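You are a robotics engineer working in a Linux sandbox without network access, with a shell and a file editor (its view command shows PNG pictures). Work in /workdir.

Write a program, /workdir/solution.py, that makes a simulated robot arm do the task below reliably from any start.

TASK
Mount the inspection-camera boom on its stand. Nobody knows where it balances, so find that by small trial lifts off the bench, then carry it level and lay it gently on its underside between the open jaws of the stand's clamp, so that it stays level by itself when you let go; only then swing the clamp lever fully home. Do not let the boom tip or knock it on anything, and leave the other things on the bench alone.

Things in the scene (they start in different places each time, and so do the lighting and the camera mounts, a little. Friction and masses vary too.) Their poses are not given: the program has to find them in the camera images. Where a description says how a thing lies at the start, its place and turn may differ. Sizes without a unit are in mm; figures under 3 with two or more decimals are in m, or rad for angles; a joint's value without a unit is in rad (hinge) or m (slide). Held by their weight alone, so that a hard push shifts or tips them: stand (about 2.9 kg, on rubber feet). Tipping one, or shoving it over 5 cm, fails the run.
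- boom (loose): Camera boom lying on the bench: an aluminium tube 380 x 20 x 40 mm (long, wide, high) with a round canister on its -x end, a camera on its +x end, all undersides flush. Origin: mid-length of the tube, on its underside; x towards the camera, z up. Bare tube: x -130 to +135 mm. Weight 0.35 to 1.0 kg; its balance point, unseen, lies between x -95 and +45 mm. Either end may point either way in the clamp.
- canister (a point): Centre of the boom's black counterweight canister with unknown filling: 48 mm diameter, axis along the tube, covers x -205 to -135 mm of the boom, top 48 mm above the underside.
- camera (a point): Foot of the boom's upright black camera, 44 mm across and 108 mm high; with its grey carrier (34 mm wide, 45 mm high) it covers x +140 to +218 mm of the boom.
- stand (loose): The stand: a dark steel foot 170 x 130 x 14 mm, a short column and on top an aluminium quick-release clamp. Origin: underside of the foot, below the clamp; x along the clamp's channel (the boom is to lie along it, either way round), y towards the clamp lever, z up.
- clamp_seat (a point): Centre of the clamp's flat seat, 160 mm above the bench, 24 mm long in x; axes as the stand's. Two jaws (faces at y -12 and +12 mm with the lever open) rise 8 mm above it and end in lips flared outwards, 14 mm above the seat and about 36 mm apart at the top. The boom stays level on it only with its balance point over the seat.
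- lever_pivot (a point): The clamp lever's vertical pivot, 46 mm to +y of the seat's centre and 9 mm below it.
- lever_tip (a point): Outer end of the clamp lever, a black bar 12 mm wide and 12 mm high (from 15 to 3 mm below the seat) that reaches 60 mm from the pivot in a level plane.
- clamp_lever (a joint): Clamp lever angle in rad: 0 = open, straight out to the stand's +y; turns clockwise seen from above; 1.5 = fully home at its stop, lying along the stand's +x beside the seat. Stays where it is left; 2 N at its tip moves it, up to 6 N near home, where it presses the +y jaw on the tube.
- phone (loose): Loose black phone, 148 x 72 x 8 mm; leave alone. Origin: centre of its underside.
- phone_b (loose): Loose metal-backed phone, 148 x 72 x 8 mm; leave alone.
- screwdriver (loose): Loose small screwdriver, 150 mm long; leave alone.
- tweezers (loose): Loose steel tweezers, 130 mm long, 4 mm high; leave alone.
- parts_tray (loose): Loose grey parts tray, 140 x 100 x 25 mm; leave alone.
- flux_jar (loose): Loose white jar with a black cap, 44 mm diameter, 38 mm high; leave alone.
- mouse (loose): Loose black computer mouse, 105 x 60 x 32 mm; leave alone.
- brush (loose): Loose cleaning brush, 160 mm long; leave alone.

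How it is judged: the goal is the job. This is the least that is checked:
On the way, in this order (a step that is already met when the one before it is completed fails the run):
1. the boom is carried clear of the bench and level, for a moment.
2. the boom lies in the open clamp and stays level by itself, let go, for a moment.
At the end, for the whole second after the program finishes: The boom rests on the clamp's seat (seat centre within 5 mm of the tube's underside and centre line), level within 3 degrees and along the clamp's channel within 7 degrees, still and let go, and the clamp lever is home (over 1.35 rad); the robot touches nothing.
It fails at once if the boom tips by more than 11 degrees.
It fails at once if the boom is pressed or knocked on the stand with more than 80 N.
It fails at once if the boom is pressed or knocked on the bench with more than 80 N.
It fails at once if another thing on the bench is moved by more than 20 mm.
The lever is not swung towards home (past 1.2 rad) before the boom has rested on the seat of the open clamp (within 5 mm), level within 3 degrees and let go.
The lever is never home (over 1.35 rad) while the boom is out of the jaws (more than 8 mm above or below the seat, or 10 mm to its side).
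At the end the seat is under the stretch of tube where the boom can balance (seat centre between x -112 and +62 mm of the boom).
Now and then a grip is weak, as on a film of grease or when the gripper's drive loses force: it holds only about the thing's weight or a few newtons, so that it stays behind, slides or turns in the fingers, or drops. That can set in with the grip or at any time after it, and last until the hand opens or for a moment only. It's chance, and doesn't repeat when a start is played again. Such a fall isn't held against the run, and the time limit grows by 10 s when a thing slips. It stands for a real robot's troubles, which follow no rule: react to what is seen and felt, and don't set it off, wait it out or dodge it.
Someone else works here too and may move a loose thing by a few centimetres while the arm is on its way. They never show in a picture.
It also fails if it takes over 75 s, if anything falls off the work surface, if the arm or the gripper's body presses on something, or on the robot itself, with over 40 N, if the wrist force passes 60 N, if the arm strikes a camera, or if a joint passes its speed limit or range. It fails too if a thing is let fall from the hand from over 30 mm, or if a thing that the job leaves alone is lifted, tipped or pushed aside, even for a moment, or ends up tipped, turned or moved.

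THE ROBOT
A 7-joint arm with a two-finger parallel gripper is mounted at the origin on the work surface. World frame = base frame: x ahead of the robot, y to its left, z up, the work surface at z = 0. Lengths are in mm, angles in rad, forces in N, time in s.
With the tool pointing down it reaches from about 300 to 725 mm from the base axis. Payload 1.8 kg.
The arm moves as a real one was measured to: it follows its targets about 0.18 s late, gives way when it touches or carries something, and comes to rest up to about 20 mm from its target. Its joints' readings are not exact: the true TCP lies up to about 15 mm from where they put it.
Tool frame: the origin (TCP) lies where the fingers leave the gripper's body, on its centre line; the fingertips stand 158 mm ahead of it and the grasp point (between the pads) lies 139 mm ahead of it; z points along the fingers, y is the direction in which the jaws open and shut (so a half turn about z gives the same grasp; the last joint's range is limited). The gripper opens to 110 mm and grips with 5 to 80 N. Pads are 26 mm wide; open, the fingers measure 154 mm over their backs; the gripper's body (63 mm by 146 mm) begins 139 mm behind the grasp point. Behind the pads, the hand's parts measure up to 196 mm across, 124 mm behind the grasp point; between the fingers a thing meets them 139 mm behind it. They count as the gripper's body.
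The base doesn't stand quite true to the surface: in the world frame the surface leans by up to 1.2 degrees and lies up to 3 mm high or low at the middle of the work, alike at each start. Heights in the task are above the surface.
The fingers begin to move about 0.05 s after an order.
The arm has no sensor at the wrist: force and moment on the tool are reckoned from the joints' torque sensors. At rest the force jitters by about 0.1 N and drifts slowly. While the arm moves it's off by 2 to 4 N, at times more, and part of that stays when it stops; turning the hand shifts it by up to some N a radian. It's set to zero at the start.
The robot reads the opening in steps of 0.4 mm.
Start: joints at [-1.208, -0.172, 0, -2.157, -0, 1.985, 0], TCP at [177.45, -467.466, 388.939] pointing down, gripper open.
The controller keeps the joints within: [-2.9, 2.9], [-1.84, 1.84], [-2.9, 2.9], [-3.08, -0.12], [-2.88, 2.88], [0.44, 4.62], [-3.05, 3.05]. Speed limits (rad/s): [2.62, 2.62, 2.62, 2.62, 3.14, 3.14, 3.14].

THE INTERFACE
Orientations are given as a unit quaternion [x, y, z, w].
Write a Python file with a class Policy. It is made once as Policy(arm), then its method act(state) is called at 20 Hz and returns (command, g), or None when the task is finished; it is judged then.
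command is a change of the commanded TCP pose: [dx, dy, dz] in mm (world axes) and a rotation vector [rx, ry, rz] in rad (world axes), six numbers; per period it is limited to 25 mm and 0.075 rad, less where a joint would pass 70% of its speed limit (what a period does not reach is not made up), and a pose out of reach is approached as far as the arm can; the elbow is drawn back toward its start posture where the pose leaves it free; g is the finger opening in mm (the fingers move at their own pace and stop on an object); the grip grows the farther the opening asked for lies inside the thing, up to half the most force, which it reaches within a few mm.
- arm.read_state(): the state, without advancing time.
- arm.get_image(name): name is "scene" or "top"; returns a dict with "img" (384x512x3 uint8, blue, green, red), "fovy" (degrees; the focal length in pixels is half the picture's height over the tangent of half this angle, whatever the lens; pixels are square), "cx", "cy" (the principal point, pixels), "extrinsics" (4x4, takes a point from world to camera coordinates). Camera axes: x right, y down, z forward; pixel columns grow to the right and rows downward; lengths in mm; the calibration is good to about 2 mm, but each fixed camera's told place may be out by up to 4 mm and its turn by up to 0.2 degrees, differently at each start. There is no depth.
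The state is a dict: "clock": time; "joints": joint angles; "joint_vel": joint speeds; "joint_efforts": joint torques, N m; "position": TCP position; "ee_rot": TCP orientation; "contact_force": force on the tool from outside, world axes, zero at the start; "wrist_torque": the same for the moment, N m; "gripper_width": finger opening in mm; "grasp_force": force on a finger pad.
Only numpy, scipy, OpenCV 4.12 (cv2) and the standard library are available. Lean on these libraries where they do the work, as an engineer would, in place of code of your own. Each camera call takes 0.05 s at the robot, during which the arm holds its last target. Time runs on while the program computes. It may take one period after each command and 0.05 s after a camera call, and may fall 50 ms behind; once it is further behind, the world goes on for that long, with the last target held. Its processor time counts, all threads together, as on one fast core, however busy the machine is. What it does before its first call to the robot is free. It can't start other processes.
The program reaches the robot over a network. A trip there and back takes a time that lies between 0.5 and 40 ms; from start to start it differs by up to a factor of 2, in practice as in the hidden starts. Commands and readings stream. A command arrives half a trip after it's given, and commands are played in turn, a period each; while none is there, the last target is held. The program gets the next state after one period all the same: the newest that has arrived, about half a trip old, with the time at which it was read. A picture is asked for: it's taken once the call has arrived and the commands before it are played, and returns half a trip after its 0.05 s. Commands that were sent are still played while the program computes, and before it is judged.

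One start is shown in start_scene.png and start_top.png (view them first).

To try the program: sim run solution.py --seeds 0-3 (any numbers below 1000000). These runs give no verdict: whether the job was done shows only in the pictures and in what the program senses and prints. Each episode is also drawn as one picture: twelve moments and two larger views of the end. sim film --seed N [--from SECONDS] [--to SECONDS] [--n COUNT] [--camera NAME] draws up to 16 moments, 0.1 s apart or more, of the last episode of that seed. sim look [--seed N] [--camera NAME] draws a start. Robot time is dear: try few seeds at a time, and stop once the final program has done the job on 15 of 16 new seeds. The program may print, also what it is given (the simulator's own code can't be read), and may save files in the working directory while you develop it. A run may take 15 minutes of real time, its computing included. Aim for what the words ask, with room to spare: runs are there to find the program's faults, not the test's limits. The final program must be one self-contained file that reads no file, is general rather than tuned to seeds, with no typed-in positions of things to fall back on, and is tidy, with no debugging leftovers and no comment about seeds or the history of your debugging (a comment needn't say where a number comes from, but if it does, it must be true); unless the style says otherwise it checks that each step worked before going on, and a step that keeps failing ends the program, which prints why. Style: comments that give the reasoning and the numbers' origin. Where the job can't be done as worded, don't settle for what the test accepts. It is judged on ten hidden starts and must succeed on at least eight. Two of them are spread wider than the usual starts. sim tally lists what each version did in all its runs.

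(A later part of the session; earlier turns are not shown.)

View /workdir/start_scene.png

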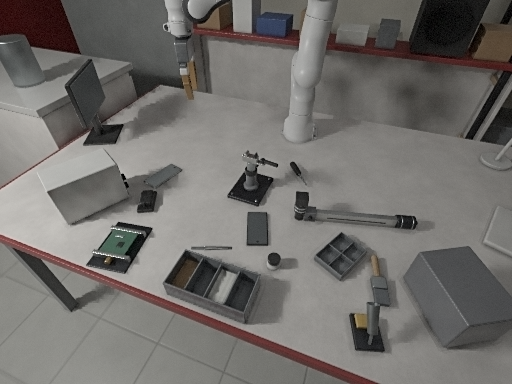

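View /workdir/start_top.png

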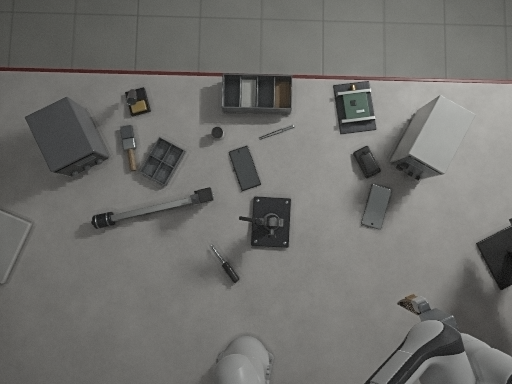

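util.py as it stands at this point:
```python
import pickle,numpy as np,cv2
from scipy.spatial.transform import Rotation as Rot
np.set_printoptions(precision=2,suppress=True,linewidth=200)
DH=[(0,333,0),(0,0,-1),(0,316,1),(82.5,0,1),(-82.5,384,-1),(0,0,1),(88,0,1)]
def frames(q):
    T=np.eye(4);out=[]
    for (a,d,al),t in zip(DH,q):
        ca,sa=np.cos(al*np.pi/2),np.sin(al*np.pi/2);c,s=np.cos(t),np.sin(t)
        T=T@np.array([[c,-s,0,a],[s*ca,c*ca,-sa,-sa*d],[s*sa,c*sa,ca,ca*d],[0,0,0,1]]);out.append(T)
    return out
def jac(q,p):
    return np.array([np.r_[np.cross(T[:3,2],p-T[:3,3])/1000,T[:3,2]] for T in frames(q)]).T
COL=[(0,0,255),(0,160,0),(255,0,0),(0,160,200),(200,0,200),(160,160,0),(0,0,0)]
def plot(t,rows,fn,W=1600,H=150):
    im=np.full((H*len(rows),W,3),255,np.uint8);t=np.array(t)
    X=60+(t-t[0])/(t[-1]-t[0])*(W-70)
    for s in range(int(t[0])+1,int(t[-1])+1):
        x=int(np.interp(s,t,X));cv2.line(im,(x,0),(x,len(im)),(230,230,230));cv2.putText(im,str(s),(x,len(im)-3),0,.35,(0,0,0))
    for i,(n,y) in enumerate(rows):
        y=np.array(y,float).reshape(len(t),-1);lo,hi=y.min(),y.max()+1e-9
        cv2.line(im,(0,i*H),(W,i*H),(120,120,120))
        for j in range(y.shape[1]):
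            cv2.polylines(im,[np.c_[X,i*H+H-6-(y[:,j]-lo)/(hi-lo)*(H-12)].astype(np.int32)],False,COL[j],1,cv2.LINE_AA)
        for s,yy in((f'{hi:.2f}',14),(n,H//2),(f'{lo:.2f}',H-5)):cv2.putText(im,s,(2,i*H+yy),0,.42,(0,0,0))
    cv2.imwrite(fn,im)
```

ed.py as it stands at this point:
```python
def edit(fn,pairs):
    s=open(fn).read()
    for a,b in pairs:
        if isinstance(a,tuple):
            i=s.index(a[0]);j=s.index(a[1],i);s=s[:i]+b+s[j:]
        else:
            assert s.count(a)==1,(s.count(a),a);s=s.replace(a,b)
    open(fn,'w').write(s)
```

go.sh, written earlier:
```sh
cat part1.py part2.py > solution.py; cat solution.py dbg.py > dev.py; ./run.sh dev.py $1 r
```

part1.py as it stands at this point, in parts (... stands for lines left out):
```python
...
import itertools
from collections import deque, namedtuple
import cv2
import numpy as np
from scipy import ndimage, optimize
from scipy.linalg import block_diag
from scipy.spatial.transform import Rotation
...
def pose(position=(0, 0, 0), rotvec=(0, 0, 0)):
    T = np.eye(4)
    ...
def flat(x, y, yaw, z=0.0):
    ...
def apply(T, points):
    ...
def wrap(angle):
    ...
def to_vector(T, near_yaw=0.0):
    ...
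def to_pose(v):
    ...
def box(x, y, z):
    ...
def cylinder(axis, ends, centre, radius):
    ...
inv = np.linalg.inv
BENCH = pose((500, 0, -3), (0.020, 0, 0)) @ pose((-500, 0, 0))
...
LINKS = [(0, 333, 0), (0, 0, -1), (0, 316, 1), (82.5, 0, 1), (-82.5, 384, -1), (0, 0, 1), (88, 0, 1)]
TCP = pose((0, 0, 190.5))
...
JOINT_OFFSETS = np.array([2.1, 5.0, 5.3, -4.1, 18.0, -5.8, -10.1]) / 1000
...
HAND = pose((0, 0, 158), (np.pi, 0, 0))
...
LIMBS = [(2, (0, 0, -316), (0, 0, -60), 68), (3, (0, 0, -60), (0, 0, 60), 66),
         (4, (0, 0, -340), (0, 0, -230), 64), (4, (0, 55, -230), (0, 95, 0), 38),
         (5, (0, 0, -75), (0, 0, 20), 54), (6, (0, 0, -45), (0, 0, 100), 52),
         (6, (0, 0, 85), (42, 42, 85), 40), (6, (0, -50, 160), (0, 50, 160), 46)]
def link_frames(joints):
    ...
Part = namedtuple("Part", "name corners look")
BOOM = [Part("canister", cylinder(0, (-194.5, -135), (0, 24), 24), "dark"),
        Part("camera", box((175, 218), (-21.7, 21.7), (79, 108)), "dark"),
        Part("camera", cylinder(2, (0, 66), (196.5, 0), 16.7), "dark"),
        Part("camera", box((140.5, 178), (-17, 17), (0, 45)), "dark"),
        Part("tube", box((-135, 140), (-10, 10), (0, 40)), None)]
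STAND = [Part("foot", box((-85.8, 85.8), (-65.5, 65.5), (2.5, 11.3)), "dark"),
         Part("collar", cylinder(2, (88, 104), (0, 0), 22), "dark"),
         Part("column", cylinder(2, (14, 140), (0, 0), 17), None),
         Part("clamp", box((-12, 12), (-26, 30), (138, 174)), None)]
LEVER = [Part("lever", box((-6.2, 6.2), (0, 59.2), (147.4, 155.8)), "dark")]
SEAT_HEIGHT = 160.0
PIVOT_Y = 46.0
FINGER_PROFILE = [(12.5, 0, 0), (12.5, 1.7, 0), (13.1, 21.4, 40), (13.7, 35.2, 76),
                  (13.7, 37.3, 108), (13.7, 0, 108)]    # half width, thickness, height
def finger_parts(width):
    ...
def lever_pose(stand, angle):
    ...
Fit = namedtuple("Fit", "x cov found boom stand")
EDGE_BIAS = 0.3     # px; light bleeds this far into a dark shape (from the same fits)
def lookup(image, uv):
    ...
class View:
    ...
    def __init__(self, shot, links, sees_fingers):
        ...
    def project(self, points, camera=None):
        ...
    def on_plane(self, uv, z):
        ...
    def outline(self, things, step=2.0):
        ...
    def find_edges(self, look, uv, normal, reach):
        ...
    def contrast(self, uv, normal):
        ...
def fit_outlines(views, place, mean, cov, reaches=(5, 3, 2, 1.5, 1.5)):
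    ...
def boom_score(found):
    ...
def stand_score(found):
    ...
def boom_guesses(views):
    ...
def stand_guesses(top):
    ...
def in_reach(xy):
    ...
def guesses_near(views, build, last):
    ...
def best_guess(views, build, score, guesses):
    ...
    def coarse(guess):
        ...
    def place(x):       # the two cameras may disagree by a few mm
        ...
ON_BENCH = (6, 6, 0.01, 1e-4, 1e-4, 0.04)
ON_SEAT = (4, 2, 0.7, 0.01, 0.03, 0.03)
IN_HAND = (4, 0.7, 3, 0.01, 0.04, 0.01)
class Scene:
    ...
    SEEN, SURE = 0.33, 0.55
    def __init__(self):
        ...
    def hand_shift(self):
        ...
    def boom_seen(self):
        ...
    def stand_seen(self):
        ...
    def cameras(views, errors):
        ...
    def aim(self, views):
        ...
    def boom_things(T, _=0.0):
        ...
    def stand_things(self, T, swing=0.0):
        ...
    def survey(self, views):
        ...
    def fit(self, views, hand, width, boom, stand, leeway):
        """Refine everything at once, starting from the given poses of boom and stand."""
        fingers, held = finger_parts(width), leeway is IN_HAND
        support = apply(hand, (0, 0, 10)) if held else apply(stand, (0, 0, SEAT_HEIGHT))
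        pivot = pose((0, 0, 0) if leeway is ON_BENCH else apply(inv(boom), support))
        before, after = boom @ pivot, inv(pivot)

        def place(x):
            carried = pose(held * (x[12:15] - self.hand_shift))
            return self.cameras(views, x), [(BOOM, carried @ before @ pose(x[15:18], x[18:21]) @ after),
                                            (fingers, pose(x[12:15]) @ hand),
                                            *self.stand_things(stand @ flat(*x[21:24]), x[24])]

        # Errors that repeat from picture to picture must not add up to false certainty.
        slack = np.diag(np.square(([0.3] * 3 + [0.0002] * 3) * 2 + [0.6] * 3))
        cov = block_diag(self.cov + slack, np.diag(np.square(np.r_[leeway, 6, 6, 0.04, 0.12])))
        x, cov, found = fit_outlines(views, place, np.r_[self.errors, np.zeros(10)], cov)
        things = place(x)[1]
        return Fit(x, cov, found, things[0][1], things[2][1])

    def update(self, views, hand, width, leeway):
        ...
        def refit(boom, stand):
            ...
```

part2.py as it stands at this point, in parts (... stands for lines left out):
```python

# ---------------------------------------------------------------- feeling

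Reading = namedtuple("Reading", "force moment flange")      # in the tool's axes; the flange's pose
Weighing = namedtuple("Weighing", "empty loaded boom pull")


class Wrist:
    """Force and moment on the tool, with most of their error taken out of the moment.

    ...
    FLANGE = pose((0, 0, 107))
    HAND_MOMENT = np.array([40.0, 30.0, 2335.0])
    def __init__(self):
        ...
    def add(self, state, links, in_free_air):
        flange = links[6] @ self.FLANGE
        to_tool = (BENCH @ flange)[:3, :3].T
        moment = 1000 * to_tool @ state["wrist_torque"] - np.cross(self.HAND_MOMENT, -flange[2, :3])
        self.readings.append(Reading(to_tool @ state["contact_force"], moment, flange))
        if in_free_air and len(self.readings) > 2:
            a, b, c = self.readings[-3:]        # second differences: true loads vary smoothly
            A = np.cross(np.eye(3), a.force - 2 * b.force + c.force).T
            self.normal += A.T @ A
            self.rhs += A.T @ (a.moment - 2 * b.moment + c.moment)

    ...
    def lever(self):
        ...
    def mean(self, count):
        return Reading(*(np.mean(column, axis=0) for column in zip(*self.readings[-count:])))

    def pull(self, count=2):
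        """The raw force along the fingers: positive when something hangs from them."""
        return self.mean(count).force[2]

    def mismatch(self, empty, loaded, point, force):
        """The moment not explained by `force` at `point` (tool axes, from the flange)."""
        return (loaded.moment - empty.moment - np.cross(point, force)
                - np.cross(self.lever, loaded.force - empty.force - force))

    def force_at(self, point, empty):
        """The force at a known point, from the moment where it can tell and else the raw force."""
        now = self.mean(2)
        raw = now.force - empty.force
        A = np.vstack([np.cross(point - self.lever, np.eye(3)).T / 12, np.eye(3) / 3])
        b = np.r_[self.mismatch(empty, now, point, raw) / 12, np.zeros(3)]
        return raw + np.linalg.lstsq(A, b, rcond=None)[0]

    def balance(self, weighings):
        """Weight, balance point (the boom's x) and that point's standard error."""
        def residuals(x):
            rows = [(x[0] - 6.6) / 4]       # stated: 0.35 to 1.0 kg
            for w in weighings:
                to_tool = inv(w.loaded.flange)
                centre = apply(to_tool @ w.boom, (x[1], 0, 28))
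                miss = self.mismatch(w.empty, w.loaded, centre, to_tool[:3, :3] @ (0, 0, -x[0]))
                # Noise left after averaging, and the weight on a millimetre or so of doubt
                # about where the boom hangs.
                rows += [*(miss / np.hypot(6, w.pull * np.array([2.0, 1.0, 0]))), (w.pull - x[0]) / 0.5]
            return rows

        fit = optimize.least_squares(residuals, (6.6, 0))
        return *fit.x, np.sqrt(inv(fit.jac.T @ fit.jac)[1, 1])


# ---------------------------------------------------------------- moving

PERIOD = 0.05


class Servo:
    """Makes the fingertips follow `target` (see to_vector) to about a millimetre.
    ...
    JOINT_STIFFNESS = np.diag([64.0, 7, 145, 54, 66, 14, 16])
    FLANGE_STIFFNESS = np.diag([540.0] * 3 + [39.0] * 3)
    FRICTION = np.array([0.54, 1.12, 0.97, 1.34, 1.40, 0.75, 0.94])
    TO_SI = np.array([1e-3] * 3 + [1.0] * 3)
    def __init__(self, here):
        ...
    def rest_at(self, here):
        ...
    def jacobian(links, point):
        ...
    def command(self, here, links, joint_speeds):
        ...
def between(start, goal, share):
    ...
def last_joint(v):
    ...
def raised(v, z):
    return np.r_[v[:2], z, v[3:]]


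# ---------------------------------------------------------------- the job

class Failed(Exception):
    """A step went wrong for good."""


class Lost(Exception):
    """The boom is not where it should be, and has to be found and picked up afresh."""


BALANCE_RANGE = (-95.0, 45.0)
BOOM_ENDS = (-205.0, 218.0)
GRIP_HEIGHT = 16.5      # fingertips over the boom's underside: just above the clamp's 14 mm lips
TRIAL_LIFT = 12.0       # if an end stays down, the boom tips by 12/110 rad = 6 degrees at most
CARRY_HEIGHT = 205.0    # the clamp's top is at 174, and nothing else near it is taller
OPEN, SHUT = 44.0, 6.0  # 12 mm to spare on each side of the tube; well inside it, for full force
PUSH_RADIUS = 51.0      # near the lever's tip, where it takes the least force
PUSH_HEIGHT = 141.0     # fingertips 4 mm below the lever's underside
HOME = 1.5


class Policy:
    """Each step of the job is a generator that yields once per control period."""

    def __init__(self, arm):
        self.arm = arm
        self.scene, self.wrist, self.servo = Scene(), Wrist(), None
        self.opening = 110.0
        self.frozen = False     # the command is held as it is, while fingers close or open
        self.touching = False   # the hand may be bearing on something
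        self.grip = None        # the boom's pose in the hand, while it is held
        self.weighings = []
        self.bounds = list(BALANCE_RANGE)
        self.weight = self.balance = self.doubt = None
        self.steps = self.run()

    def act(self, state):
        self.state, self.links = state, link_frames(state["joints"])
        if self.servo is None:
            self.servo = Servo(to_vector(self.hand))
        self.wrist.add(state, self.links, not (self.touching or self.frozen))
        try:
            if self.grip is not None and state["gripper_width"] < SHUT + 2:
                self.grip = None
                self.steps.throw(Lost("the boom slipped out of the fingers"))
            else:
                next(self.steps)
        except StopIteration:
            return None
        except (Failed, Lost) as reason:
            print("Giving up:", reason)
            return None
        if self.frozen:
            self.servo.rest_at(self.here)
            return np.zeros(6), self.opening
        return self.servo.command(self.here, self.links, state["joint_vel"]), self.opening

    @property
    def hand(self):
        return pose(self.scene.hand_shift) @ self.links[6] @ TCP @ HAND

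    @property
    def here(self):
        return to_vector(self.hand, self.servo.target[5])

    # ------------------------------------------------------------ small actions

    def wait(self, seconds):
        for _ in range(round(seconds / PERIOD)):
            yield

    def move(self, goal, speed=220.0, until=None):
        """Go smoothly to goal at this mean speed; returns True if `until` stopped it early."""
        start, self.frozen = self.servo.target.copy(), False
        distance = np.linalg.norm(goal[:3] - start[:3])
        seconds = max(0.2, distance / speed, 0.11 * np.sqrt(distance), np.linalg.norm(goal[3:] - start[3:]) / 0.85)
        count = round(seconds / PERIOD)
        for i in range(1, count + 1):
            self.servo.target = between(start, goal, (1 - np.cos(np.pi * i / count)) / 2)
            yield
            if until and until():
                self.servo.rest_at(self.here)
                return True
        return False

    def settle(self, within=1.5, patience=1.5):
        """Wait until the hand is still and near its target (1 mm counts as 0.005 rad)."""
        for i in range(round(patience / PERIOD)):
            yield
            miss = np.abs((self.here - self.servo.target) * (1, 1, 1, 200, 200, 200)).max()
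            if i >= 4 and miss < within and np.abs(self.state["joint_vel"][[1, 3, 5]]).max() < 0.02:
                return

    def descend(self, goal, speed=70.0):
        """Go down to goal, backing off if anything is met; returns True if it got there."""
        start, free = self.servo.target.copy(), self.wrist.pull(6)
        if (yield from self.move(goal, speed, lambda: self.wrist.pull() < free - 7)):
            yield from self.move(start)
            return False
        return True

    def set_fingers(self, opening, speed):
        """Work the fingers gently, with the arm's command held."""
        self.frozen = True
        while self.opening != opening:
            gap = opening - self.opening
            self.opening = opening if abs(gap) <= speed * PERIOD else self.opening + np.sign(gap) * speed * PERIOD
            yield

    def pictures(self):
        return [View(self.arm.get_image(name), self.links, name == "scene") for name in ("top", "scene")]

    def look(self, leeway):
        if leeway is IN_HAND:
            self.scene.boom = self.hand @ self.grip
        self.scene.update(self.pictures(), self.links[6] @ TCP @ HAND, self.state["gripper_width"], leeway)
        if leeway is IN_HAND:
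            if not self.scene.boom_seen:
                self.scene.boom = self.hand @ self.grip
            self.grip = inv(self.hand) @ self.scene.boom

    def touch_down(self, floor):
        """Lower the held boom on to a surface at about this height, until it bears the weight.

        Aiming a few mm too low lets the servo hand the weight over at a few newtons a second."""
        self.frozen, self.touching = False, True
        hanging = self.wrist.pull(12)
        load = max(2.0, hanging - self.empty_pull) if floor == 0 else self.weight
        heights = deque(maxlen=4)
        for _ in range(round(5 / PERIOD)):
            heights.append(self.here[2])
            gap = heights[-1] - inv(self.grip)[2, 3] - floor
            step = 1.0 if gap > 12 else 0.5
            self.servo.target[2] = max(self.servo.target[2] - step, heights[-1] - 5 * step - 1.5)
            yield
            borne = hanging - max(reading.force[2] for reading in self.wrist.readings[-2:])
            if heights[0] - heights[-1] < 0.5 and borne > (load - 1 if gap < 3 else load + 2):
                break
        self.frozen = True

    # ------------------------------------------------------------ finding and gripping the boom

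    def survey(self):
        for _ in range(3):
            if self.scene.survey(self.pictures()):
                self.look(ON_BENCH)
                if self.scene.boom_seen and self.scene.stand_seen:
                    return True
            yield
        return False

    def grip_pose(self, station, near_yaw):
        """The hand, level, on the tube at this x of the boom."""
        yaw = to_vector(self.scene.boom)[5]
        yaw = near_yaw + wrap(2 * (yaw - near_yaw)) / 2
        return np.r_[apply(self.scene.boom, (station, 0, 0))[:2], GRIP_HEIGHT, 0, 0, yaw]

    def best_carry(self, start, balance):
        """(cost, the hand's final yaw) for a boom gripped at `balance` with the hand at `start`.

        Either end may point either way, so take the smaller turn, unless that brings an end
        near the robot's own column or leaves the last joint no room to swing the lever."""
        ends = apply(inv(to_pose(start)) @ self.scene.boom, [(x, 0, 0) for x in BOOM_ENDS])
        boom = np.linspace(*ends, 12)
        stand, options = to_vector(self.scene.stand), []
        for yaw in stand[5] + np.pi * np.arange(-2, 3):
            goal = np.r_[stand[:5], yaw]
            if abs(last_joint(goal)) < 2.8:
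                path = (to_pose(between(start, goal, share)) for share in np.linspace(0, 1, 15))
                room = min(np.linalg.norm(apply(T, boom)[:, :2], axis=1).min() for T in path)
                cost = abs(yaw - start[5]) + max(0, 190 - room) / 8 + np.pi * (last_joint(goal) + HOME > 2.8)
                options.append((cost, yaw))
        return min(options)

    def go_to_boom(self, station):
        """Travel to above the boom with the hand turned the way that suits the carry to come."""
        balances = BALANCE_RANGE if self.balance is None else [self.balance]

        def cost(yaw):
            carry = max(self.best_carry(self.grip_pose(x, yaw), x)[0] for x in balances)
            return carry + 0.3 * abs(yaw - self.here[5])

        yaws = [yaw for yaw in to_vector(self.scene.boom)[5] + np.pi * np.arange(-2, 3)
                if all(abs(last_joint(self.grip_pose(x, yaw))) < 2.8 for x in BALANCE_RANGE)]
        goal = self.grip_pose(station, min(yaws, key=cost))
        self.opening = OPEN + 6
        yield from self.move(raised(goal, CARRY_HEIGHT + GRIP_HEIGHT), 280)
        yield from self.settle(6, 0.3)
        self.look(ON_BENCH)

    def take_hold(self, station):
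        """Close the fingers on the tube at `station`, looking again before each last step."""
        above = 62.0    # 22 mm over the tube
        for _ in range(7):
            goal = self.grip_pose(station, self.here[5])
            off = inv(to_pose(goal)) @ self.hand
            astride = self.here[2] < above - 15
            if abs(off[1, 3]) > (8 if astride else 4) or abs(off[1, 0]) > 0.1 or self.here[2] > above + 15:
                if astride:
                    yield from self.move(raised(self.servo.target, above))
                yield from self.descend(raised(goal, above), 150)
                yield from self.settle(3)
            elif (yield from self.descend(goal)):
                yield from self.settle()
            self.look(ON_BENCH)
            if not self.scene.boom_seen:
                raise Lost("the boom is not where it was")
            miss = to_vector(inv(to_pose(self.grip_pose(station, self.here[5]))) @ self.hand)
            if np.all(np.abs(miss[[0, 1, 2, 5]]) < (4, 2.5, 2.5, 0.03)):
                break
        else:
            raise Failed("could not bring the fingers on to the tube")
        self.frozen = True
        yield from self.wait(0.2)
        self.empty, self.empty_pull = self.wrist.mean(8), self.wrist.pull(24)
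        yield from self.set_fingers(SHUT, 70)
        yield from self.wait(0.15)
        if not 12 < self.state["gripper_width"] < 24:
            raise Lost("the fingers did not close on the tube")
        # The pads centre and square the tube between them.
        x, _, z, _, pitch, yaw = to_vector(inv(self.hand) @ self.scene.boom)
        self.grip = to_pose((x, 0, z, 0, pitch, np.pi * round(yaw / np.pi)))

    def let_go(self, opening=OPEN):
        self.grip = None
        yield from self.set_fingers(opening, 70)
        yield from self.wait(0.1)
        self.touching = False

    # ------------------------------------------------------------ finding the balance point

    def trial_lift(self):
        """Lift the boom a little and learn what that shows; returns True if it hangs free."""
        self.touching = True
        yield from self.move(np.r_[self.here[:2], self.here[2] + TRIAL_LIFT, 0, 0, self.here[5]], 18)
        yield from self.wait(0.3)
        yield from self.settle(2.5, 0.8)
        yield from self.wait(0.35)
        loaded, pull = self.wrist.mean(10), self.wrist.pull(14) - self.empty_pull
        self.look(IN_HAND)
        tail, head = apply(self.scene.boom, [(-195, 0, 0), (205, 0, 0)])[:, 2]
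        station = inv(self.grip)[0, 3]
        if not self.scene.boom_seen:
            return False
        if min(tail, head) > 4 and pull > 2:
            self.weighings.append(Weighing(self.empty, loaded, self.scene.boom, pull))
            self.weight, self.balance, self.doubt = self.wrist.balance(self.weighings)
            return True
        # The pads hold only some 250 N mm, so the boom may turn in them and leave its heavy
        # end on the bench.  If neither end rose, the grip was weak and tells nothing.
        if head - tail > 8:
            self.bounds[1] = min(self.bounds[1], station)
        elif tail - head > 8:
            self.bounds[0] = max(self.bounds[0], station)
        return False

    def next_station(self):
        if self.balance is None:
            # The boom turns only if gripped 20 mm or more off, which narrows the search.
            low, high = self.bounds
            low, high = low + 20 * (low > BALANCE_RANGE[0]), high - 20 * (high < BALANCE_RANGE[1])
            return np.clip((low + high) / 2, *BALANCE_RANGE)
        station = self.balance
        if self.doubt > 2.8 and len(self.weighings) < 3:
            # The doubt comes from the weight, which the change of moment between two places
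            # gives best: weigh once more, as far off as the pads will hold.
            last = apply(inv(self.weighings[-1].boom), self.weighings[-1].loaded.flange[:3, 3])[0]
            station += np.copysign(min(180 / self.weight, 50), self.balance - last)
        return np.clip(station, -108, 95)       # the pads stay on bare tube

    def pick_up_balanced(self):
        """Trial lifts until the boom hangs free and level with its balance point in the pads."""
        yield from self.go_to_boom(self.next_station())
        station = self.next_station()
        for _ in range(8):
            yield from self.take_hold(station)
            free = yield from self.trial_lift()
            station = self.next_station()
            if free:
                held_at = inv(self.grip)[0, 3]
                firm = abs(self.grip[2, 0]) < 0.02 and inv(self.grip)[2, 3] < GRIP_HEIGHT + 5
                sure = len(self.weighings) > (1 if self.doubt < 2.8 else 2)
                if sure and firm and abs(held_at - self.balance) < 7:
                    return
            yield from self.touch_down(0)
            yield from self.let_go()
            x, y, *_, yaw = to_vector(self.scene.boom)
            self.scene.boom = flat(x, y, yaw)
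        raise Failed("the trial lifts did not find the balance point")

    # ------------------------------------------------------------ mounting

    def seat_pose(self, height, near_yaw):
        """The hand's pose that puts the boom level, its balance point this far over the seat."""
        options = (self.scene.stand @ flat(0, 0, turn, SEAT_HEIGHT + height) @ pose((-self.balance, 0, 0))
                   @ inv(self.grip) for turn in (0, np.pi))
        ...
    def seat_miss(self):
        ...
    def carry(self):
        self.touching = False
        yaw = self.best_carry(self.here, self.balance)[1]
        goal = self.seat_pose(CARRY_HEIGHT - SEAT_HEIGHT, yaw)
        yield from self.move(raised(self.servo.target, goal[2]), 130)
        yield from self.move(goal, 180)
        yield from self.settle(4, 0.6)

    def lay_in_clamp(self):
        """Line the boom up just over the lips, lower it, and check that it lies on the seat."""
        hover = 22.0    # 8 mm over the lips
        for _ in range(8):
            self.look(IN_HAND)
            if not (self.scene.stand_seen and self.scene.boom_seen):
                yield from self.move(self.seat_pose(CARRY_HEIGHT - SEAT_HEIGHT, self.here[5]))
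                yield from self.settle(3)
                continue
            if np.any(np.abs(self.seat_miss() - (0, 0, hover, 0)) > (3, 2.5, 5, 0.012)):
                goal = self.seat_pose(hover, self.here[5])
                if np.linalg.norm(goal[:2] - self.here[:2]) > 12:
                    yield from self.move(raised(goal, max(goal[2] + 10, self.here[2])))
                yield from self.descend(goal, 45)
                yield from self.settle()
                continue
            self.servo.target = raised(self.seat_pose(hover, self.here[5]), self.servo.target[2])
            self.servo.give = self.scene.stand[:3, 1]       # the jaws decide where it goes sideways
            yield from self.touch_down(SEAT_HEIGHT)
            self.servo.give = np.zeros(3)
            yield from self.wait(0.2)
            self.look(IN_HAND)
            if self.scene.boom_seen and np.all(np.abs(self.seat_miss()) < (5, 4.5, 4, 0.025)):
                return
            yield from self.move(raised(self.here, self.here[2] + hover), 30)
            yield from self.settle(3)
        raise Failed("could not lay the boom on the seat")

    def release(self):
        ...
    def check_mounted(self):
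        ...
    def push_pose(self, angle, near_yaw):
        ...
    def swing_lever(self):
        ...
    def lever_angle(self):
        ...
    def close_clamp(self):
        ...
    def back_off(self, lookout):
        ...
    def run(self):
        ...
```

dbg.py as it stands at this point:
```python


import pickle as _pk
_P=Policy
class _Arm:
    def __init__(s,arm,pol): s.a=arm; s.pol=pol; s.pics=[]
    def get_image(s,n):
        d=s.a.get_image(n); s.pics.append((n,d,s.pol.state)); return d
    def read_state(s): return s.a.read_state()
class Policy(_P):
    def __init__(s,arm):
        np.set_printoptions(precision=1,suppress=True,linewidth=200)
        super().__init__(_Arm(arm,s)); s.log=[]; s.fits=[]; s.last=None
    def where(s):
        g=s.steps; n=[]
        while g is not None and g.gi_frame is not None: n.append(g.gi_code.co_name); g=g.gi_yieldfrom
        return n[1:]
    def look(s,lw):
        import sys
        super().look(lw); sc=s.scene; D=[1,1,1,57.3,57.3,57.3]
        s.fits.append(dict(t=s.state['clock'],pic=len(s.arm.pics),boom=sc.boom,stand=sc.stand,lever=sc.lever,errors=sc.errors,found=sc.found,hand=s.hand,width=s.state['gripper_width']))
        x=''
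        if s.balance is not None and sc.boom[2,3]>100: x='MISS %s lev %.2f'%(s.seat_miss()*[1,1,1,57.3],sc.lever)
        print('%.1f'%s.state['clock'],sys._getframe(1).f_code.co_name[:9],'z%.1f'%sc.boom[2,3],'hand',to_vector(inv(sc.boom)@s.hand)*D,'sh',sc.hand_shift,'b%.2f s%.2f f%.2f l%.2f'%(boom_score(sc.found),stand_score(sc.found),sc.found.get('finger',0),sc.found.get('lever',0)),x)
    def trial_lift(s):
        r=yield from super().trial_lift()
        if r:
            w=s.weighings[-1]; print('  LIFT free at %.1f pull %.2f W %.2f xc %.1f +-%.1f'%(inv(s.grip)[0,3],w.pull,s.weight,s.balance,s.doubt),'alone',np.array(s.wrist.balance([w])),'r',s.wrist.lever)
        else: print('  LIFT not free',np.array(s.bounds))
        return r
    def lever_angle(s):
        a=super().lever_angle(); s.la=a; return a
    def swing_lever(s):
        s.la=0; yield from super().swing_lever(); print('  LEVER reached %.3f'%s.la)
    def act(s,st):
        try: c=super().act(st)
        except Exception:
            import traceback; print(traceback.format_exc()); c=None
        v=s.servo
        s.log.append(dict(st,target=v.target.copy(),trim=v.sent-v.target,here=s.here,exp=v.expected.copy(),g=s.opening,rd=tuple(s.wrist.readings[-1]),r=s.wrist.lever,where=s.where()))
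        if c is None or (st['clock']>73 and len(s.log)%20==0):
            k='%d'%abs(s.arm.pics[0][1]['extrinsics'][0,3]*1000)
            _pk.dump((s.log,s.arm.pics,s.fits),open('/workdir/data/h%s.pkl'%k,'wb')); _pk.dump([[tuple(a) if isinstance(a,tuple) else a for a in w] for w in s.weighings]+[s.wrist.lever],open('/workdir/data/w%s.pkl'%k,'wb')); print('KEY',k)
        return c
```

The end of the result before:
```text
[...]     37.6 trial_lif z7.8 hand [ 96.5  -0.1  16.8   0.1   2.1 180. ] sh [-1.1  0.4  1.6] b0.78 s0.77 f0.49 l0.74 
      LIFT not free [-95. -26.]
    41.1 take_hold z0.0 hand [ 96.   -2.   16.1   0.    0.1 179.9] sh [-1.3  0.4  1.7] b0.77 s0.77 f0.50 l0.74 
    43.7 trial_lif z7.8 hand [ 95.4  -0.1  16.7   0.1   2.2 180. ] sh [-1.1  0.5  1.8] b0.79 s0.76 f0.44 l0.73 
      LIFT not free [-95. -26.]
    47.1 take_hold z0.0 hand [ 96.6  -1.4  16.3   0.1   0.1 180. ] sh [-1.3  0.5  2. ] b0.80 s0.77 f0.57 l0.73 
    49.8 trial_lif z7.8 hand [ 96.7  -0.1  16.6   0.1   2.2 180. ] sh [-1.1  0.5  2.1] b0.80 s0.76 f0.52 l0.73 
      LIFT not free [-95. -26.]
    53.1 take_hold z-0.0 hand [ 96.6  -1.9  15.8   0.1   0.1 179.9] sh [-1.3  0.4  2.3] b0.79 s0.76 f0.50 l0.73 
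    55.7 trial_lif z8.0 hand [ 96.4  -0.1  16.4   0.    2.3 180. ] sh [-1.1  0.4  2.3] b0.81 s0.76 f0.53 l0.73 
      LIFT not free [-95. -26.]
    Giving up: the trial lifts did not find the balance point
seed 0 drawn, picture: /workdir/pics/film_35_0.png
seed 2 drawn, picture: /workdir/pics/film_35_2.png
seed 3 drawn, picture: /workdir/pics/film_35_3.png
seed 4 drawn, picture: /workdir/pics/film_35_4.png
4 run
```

```bash
cd /workdir; cat > a8.py <<'E'
from util import *
rows=[]
for k in (0,2,3,4):
    log,pics,fits=pickle.load(open('data/r%02d.pkl'%k,'rb'));log=log[:520];r=log[-1]['r']
    f=np.array([l['rd'][0] for l in log]);m=np.array([l['rd'][1] for l in log]);N=m-np.cross(r,f)
    rows+=[('fz',f[:,2].clip(-4,12)),('N',N[:,:2].clip(-600,600))]
plot(np.arange(520)*.05,rows,'p.png')
E
python3 a8.py
```

View /workdir/p.png

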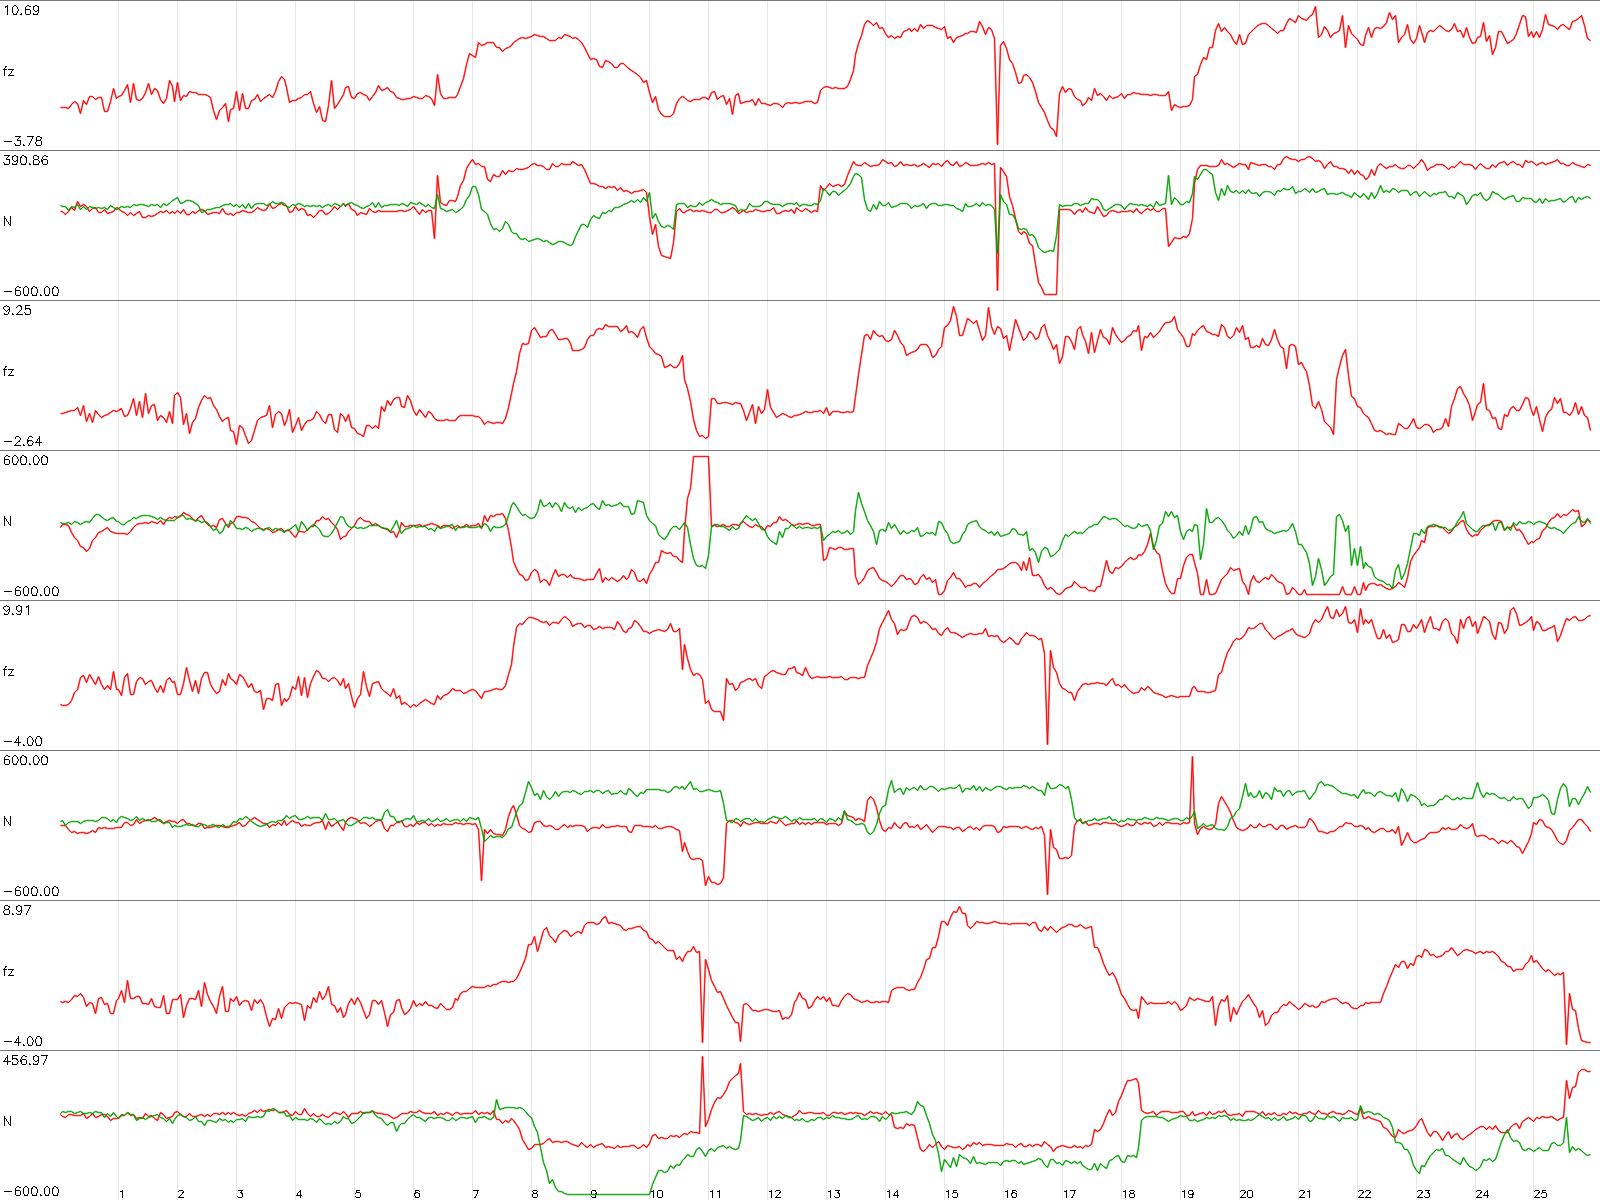

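```bash
cd /workdir; python3 - <<'E'
from ed import edit
edit('part1.py',[
(('''        # Errors that repeat from''','''        things = place(x)[1]'''),'''        # Errors that repeat from picture to picture must not add up to false certainty, and
        # what was learnt about the hand fades, as it changes with the arm's pose.
        keep = np.r_[np.ones(12), [0.85] * 3]
        slack = np.diag(np.square(([0.3] * 3 + [0.0002] * 3) * 2 + [0.8] * 3))
        cov = block_diag(self.cov * np.outer(keep, keep) + slack,
                         np.diag(np.square(np.r_[leeway, 6, 6, 0.04, 0.12])))
        x, cov, found = fit_outlines(views, place, np.r_[keep * self.errors, np.zeros(10)], cov)
'''),
])
edit('part2.py',[
('''Reading = namedtuple("Reading", "force moment flange")      # in the tool's axes; the flange's pose''','''# Force and moment in the tool's axes, the flange's pose, and how briskly the arm moves (0..1).
Reading = namedtuple("Reading", "force moment flange pace")'''),
('''        self.readings.append(Reading(to_tool @ state["contact_force"], moment, flange))''','''        pace = min(1.0, np.linalg.norm(state["joint_vel"]) / 0.2)
        self.readings.append(Reading(to_tool @ state["contact_force"], moment, flange, pace))'''),
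('''    def mismatch(''','''    def moving_pull(self, since):
        """The mean pull since that reading.  The force's error (about 0.8 N) keeps changing
        while the arm moves and so averages out, whereas at rest it just stays."""
        readings = self.readings[since:]
        return np.average([r.force[2] for r in readings], weights=[r.pace for r in readings])

    def mismatch('''),
(('''    def balance(self, weighings):''','''# ---------------------------------------------------------------- moving'''),'''    def balance(self, weighings, carried_weight=None):
        """Weight, balance point (the boom's x), and the standard error that point will have
        once the weight has also been felt on the move (`carried_weight`, good to 0.3 N)."""
        def residuals(x):       # linear in the weight and in its moment about the boom's origin
            weight, moment = x
            rows = [] if carried_weight is None else [(carried_weight - weight) / 0.3]
            for w in weighings:
                to_tool = inv(w.loaded.flange)
                origin, down = apply(to_tool @ w.boom, (0, 0, 28)), -to_tool[:3, 2]
                miss = (self.mismatch(w.empty, w.loaded, origin, weight * down)
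                        - moment * np.cross((to_tool @ w.boom)[:3, 0], down))
                # Noise left after averaging, and the weight on the doubt about where the boom
                # hangs: 2 mm sideways, 1 mm along.
                rows += [*(miss / np.hypot(6, w.pull * np.array([2.0, 1.0, 0]))), (w.pull - weight) / 0.9]
            return rows

        fit = optimize.least_squares(residuals, (6.0, 0.0))
        weight, moment = fit.x
        cov = inv(fit.jac.T @ fit.jac + np.diag([(carried_weight is None) / 0.3 ** 2, 0]))
        slope = np.array([-moment / weight, 1]) / weight
        return weight, moment / weight, np.sqrt(slope @ cov @ slope)


'''),
('''        self.weight = self.balance = self.doubt = None
''','''        self.weight = self.balance = self.doubt = None
        self.empty = self.empty_pull = None     # what the wrist reads without the boom
'''),
("self.empty, self.empty_pull = self.wrist.mean(8), self.wrist.pull(24)","self.empty = self.wrist.mean(8)"),
('''        yield from self.wait(0.2)
        self.empty =''','''        yield from self.wait(0.45)
        self.empty ='''),
('''        yield from self.set_fingers(SHUT, 70)''','''        if self.empty_pull is None:
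            self.empty_pull = self.wrist.moving_pull(self.arrival)
        yield from self.set_fingers(SHUT, 70)'''),
('''        yield from self.settle(6, 0.3)
        self.look(ON_BENCH)
''','''        self.arrival, self.empty_pull = len(self.wrist.readings) - 6, None
        yield from self.settle(6, 0.3)
        self.look(ON_BENCH)
'''),
('''        yield from self.wait(0.3)
        yield from self.settle(2.5, 0.8)
        yield from self.wait(0.35)
        loaded, pull = self.wrist.mean(10), self.wrist.pull(14) - self.empty_pull''','''        yield from self.settle(3, 1.2)
        self.frozen = True
        yield from self.wait(0.7)
        loaded, pull = self.wrist.mean(10), self.wrist.pull(18) - self.empty_pull'''),
(('''        if head - tail > 8:''','''    # ------------------------------------------------------------ mounting'''),'''        if abs(head - tail) > 8:
            self.bounds[int(head > tail)] = np.clip(station, *BALANCE_RANGE)
            if self.bounds[0] > self.bounds[1]:
                self.bounds = list(BALANCE_RANGE)
            if self.balance is not None and not self.bounds[0] - 10 < self.balance < self.bounds[1] + 10:
                self.weighings, self.balance = [], None     # something touched it while it was weighed
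        return False

    def likely_balance(self):
        if self.balance is not None:
            return self.balance
        # The boom turns only if gripped 20 mm or more off, which narrows the search.
        low, high = self.bounds
        low, high = low + 20 * (low > BALANCE_RANGE[0]), high - 20 * (high < BALANCE_RANGE[1])
        return np.clip((low + high) / 2, *self.bounds)

    def pick_up_balanced(self):
        """Trial lifts until the boom hangs free and level with its balance point in the pads."""
        station = self.likely_balance()
        yield from self.go_to_boom(station)
        side_trials = [120, 180]    # moments (N mm) that the pads will probably still hold
        for _ in range(8):
            yield from self.take_hold(np.clip(station, -108, 95))       # the pads stay on bare tube
            free = yield from self.trial_lift()
            held_at, station = inv(self.grip)[0, 3], self.likely_balance()
            if self.balance is not None and self.doubt > 2.8 and side_trials:
                # The doubt comes from the weight, which the change of moment between two
                # places gives best: weigh once more, well over on the other side.
                station += np.copysign(min(side_trials.pop() / self.weight, 50), station - held_at)
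            elif free and len(self.weighings) > 1 and abs(held_at - self.balance) < 7:
                turned, slid = abs(self.grip[2, 0]), inv(self.grip)[2, 3] - GRIP_HEIGHT
                if turned < 0.025 and slid < 5:
                    return
            yield from self.touch_down(0)
            yield from self.let_go()
            x, y, *_, yaw = to_vector(self.scene.boom)
            self.scene.boom = flat(x, y, yaw)
        raise Failed("the trial lifts did not find the balance point")

'''),
('''        yield from self.move(raised(self.servo.target, goal[2]), 130)
        yield from self.move(goal, 180)
''','''        since = len(self.wrist.readings)
        yield from self.move(raised(self.servo.target, goal[2]), 130)
        yield from self.wait(0.2)
        weight = self.wrist.moving_pull(since) - self.empty_pull
        self.weight, self.balance, self.doubt = self.wrist.balance(self.weighings, weight)
        yield from self.move(self.seat_pose(CARRY_HEIGHT - SEAT_HEIGHT, yaw), 180)
'''),
])
edit('dbg.py',[("    def act(s,st):","""    def carry(s):
        b=s.wrist.balance
        def bb(w,c=None):
            r=b(w,c); print('  CARRY pull %.2f'%c,'W %.2f xc %.1f +-%.1f'%r); return r
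        s.wrist.balance=bb
        try: yield from super().carry()
        finally: s.wrist.balance=b
    def act(s,st):""")])
E
./go.sh 4-9 | grep -v -e take_hold -e survey -e go_to
```

```text
seed 4: ran (53.18 s, 0.28 s of it while the program computed)
  peaks (forces smoothed over 0.04 s; joint_speed as a share of its limit): {'wrist_N': 8.82, 'joint_speed': 0.21}
  printed:
    10.7 trial_lif z13.1 hand [-25.4  -0.1  17.1   0.1   2.9 180. ] sh [-0.8  0.2  0.7] b0.75 s0.76 f0.53 l0.73 
      LIFT not free [-95.  -25.4]
    17.9 trial_lif z3.0 hand [ -68.8   -0.4   23.7    0.    -0.9 -179.9] sh [-0.1  0.1 -0.4] b0.73 s0.76 f0.41 l0.72 
      LIFT not free [-95.  -25.4]
    23.8 trial_lif z12.1 hand [-71.9   0.   16.5   0.1  -0.5 179.8] sh [-0.4  0.3  0.1] b0.76 s0.77 f0.40 l0.73 
      LIFT free at -71.9 pull 7.23 W 7.53 xc -68.7 +-1.9 alone [  7.5 -68.7   1.9] r [-45.8  31.2 152.3]
    30.7 trial_lif z11.2 hand [-67.6   0.   16.2   0.1  -0.2 180. ] sh [-0.6  0.3  0.3] b0.77 s0.77 f0.44 l0.73 
      LIFT free at -67.6 pull 9.13 W 7.74 xc -67.5 +-1.5 alone [  8.  -65.9   2. ] r [-46.   31.3 152. ]
      CARRY pull 8.83 W 8.32 xc -64.5 +-1.4
    35.4 lay_in_cl z203.8 hand [ -68.     0.1   16.9   -0.1   -0.2 -179.9] sh [-0.5  0.4 -0. ] b0.73 s0.77 f0.31 l0.74 MISS [-0.3  1.2 43.8  0. ] lev 0.11
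    36.7 lay_in_cl z183.2 hand [ -68.3    0.1   15.7   -0.2    0.1 -179.8] sh [-0.3  0.2  0.2] b0.75 s0.78 f0.34 l0.74 MISS [-0.8 -1.4 22.8  0.4] lev 0.11
    39.3 lay_in_cl z161.5 hand [ -68.3    0.2   15.2   -0.2    0.5 -179.8] sh [-0.2  0.2  0.3] b0.73 s0.67 f0.29 l0.74 MISS [ 1.4 -1.5  1.3  0.1] lev 0.12
    41.8 check_mou z162.0 hand [ -70.9    5.1   65.4    0.5    1.6 -179.7] sh [-0.2  0.1  0.3] b0.73 s0.68 f0.74 l0.74 MISS [ 1.  -1.7  1.4  0.5] lev 0.11
      LEVER reached 1.519
    51.8 check_mou z161.6 hand [-109.3  -78.4   64.2   -0.1    0.5   91.1] sh [-0.2  0.1  0.4] b0.72 s0.61 f0.54 l0.48 MISS [ 1.1 -1.7  1.4  0.1] lev 1.52
seed 5: ran (41.68 s, 0.3 s of it while the program computed)
  peaks (forces smoothed over 0.04 s; joint_speed as a share of its limit): {'wrist_N': 8.01, 'joint_speed': 0.42}
  printed:
    10.7 trial_lif z11.8 hand [-25.5   0.   17.4   0.1   2.    0. ] sh [-0.3  0.7  0.4] b0.74 s0.71 f0.66 l0.63 
      LIFT free at -25.5 pull 7.68 W 6.80 xc -59.1 +-1.8 alone [  6.8 -59.1   1.8] r [-117.5 -164.9  308.2]
    17.7 trial_lif z11.7 hand [-58.5   0.1  16.4   0.1   0.1  -0. ] sh [-0.4  0.7  0.3] b0.74 s0.72 f0.59 l0.63 
      LIFT free at -58.5 pull 5.74 W 6.81 xc -59.8 +-1.3 alone [  6.8 -60.6   1.8] r [-117.6 -164.9  307.3]
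      CARRY pull 7.08 W 6.82 xc -60.0 +-1.3
    22.9 lay_in_cl z204.7 hand [-57.6   0.4  16.5   0.1  -0.2   0.2] sh [-0.4 -0.2  0.3] b0.73 s0.61 f0.65 l0.78 MISS [-0.3  1.5 45.  -0.2] lev 0.22
    24.6 lay_in_cl z181.7 hand [-57.6   0.5  16.6   0.2   0.    0.1] sh [-0.4 -0.4  0.3] b0.75 s0.59 f0.74 l0.72 MISS [ 1.4  0.9 21.5  0.2] lev 0.22
    27.1 lay_in_cl z160.0 hand [-57.6   0.6  16.4   0.2  -0.5   0.2] sh [-0.4 -0.6  0.4] b0.61 s0.57 f0.58 l0.60 MISS [ 2.4 -0.3  0.2 -0.2] lev 0.22
    29.6 check_mou z160.0 hand [-52.4  -1.5  67.3  -0.   -1.6   0.2] sh [-0.4 -0.5  0.4] b0.64 s0.57 f0.70 l0.61 MISS [ 2.6 -0.5  0.2 -0.2] lev 0.23
      LEVER reached 1.539
    40.3 check_mou z160.0 hand [-17.8  79.1  64.5   0.   -0.7 -90.3] sh [-0.2 -0.1  0.2] b0.79 s0.64 f0.66 l0.00 MISS [ 2.3 -3.1  0.3 -0.3] lev 1.52
seed 6: ran (38.9 s, 0.35 s of it while the program computed)
  peaks (forces smoothed over 0.04 s; joint_speed as a share of its limit): {'wrist_N': 9.1, 'joint_speed': 0.28}
  printed:
    10.8 trial_lif z11.2 hand [-25.9   0.   16.4  -0.   -0.   -0. ] sh [0.2 0.2 0. ] b0.65 s0.81 f0.56 l0.76 
      LIFT free at -25.9 pull 4.37 W 4.64 xc -10.1 +-2.6 alone [  4.6 -10.1   2.6] r [-107.4  135.5  148.7]
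    17.2 trial_lif z11.5 hand [-9.6 -0.  16.4  0.  -0.2 -0.2] sh [ 0.1  0.4 -0.2] b0.65 s0.81 f0.60 l0.76 
      LIFT free at -9.6 pull 4.93 W 4.67 xc -11.2 +-1.8 alone [  4.7 -12.2   2.5] r [-107.2  135.5  148.7]
      CARRY pull 5.49 W 4.70 xc -12.1 +-1.8
    21.2 lay_in_cl z205.4 hand [-11.    0.2  16.2   0.2  -0.   -0.2] sh [0.1 0.1 0.1] b0.70 s0.81 f0.36 l0.78 MISS [ 0.2 -3.4 45.4 -0. ] lev 0.20
    22.5 lay_in_cl z180.5 hand [-10.7   0.2  16.2   0.2  -0.1  -0.3] sh [ 0.2 -0.2  0.2] b0.69 s0.71 f0.42 l0.77 MISS [-1.1  0.  20.5 -0.2] lev 0.20
    24.8 lay_in_cl z160.4 hand [-10.8   0.3  16.4   0.2  -0.2  -0.3] sh [ 0.1 -0.2  0.2] b0.67 s0.70 f0.35 l0.75 MISS [ 0.6 -2.   0.5 -0.1] lev 0.20
    27.2 check_mou z160.4 hand [-6.9 -3.3 67.  -0.3 -1.1 -0. ] sh [ 0.1 -0.4  0.3] b0.74 s0.70 f0.68 l0.75 MISS [ 0.7 -1.9  0.5 -0.1] lev 0.21
      LEVER reached 1.514
    37.5 check_mou z160.5 hand [ 32.9  78.3  64.8  -0.1  -0.5 -89.4] sh [ 0.1 -0.2  0.1] b0.74 s0.65 f0.78 l0.49 MISS [ 0.6 -1.5  0.5 -0.1] lev 1.51
seed 7: ran (38.58 s, 0.37 s of it while the program computed)
  peaks (forces smoothed over 0.04 s; joint_speed as a share of its limit): {'wrist_N': 7.11, 'joint_speed': 0.27}
  printed:
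    9.6 trial_lif z9.3 hand [-25.9   0.1  18.    0.    0.3 179.9] sh [-0.3 -0.2  0.4] b0.72 s0.82 f0.60 l0.76 
      LIFT free at -25.9 pull 6.86 W 5.44 xc -38.8 +-2.3 alone [  5.4 -38.8   2.3] r [ 52.5 -41.9 111. ]
    16.3 trial_lif z11.5 hand [ -38.1    0.    16.     0.    -0.2 -180. ] sh [-0.4  0.   0.4] b0.75 s0.81 f0.60 l0.77 
      LIFT free at -38.1 pull 5.40 W 5.14 xc -35.8 +-2.0 alone [  4.9 -32.    3. ] r [ 52.1 -41.9 111.3]
      CARRY pull 6.16 W 5.51 xc -39.4 +-1.7
    21.3 lay_in_cl z205.4 hand [ -39.2   -0.1   15.9    0.1   -0.5 -180. ] sh [-0.5 -0.4  0.3] b0.70 s0.81 f0.27 l0.72 MISS [-0.7 -0.5 45.8 -0.6] lev 0.08
    22.6 lay_in_cl z181.5 hand [ -39.4   -0.1   15.6    0.1   -0.5 -180. ] sh [-0.4 -0.1  0.2] b0.65 s0.69 f0.22 l0.73 MISS [-1.9  1.4 21.4  0.2] lev 0.08
    25.1 lay_in_cl z161.2 hand [ -39.3   -0.2   14.8    0.     0.1 -180. ] sh [-0.3  0.2  0.1] b0.63 s0.69 f0.29 l0.73 MISS [0.9 1.2 1.  0.3] lev 0.08
    27.6 check_mou z161.0 hand [ -42.    -3.1   66.1   -0.4    0.4 -180. ] sh [-0.3  0.1  0.1] b0.71 s0.69 f0.54 l0.72 MISS [1.2 1.  0.9 0. ] lev 0.08
      LEVER reached 1.531
    37.2 check_mou z160.9 hand [-81.9 -79.5  62.9   0.2   0.   90.3] sh [-0.2  0.7  0.2] b0.66 s0.69 f0.76 l0.69 MISS [ 1.1 -2.2  0.9 -0. ] lev 1.51
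seed 8: ran (45.06 s, 0.34 s of it while the program computed)
  peaks (forces smoothed over 0.04 s; joint_speed as a share of its limit): {'wrist_N': 6.23, 'joint_speed': 0.32}; upsets: ['boom was moved 16 mm at 3.7 s']
  printed:
    9.9 trial_lif z9.2 hand [-25.9   0.1  18.4   0.1   0.4   0.1] sh [ 0.4 -0.6 -0.1] b0.71 s0.80 f0.35 l0.76 
      LIFT free at -25.9 pull 6.01 W 5.10 xc -25.1 +-3.2 alone [  5.1 -25.1   3.2] r [-70.7 -48.8   7.7]
    16.6 trial_lif z10.9 hand [ 9.6  0.1 16.7  0.1  0.9 -0. ] sh [ 0.3 -0.7 -0. ] b0.70 s0.80 f0.37 l0.76 
      LIFT free at 9.6 pull 5.84 W 5.00 xc -22.2 +-2.0 alone [  5.1 -21.8   2.2] r [-70.8 -47.4   7.3]
    23.2 trial_lif z9.8 hand [-22.4   0.1  16.7   0.1   0.1  -0.1] sh [ 0.2 -0.5 -0.2] b0.68 s0.81 f0.41 l0.76 
      LIFT free at -22.4 pull 6.04 W 4.97 xc -21.5 +-1.8 alone [  4.9 -20.1   3.4] r [-70.4 -46.7   6. ]
      CARRY pull 5.71 W 5.11 xc -23.1 +-1.8
    27.4 lay_in_cl z205.4 hand [-22.5   0.3  16.1   0.   -0.2   0. ] sh [ 0.1 -1.3 -0.3] b0.58 s0.67 f0.47 l0.70 MISS [-1.3 -2.1 45.6 -0.3] lev 0.10
    29.0 lay_in_cl z179.5 hand [-22.2   0.3  18.    0.2  -0.8  -0.2] sh [ 0.1 -0.8 -0.7] b0.58 s0.67 f0.37 l0.70 MISS [ 0.9 -0.7 19.7 -0.6] lev 0.10
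    31.0 lay_in_cl z161.5 hand [-22.2   0.5  19.2   0.2  -1.2  -0.2] sh [-0.1 -0.4 -0.8] b0.62 s0.68 f0.38 l0.77 MISS [ 0.7 -1.1  1.6 -0.2] lev 0.11
    33.4 check_mou z161.2 hand [-19.3   2.3  66.1   0.4  -2.2  -0.1] sh [-0.  -0.1 -0.7] b0.65 s0.68 f0.69 l0.77 MISS [ 1.  -1.   1.4 -0.4] lev 0.10
      LEVER reached 1.526
    43.6 check_mou z161.0 hand [ 20.3  79.7  64.3   0.2  -0.6 -89.9] sh [-0.1  0.2 -0.4] b0.65 s0.63 f0.68 l0.58 MISS [ 1.5 -2.4  1.1 -0.3] lev 1.50
seed 9: ran (59.2 s, 0.3 s of it while the program computed)
  peaks (forces smoothed over 0.04 s; joint_speed as a share of its limit): {'wrist_N': 8.11, 'joint_speed': 0.24}; upsets: ['boom was moved 22 mm at 4.6 s']
  printed:
    10.9 trial_lif z10.6 hand [-24.8   0.3  17.4  -0.1   2.    0.1] sh [ 1.8  1.5 -0.9] b0.80 s0.72 f0.53 l0.66 
      LIFT not free [-95.  -24.8]
    17.2 trial_lif z1.6 hand [-67.1   0.4  26.   -0.   -0.5  -0.2] sh [ 1.8  1.6 -1.8] b0.70 s0.72 f0.62 l0.65 
      LIFT not free [-95.  -24.8]
    22.5 trial_lif z9.2 hand [-69.3   0.1  17.3   0.1  -0.6  -0. ] sh [ 1.5  1.5 -1.6] b0.74 s0.71 f0.62 l0.65 
      LIFT free at -69.3 pull 7.00 W 5.68 xc -58.0 +-3.1 alone [  5.7 -58.    3.1] r [-70.8 -62.5 -30.6]
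    29.3 trial_lif z11.3 hand [-27.7   0.1  16.3   0.1   1.3  -0.2] sh [ 1.3  1.5 -1.4] b0.80 s0.73 f0.62 l0.64 
      LIFT free at -27.7 pull 6.13 W 5.65 xc -57.5 +-1.8 alone [  5.6 -57.4   2. ] r [-71.2 -62.  -30.3]
    35.8 trial_lif z10.3 hand [-56.8   0.1  16.7   0.1   0.   -0.1] sh [ 1.1  1.5 -1.2] b0.73 s0.72 f0.64 l0.65 
      LIFT free at -56.8 pull 7.65 W 5.68 xc -57.8 +-1.6 alone [  5.8 -58.7   2.9] r [-70.5 -61.5 -29.9]
      CARRY pull 6.43 W 5.79 xc -58.9 +-1.5
    40.9 lay_in_cl z203.0 hand [-57.7  -0.   18.    0.2  -0.   -0.3] sh [ 1.   1.3 -0.8] b0.59 s0.65 f0.44 l0.64 MISS [ 3.8 -0.5 42.7  0.3] lev 0.09
    42.0 lay_in_cl z184.6 hand [-58.   -0.1  17.2   0.2   0.3  -0.3] sh [ 0.9  1.  -0.3] b0.60 s0.60 f0.38 l0.59 MISS [ 0.3  0.4 24.2  0.3] lev 0.09
    44.5 lay_in_cl z160.9 hand [-58.1  -0.2  17.5   0.2   0.5  -0.3] sh [ 0.8  0.7 -0.1] b0.71 s0.61 f0.47 l0.62 MISS [ 1.8 -0.8  0.5  0.4] lev 0.08
    47.0 check_mou z161.1 hand [-56.7  -3.8  67.1  -0.4   0.2  -0.4] sh [0.5 0.6 0.1] b0.68 s0.62 f0.76 l0.62 MISS [ 1.7 -1.   0.5  0.6] lev 0.07
      LEVER reached 1.536
    57.8 check_mou z161.1 hand [-13.5  77.   64.   -0.1   0.3 -91.1] sh [ 0.5  0.7 -0.1] b0.63 s0.64 f0.82 l0.52 MISS [ 1.9 -2.1  0.5  0.6] lev 1.50
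seed 4 drawn, picture: /workdir/pics/film_41_4.png
seed 5 drawn, picture: /workdir/pics/film_41_5.png
seed 6 drawn, picture: /workdir/pics/film_41_6.png
seed 7 drawn, picture: /workdir/pics/film_41_7.png
seed 8 drawn, picture: /workdir/pics/film_41_8.png
seed 9 drawn, picture: /workdir/pics/film_41_9.png
6 run
```

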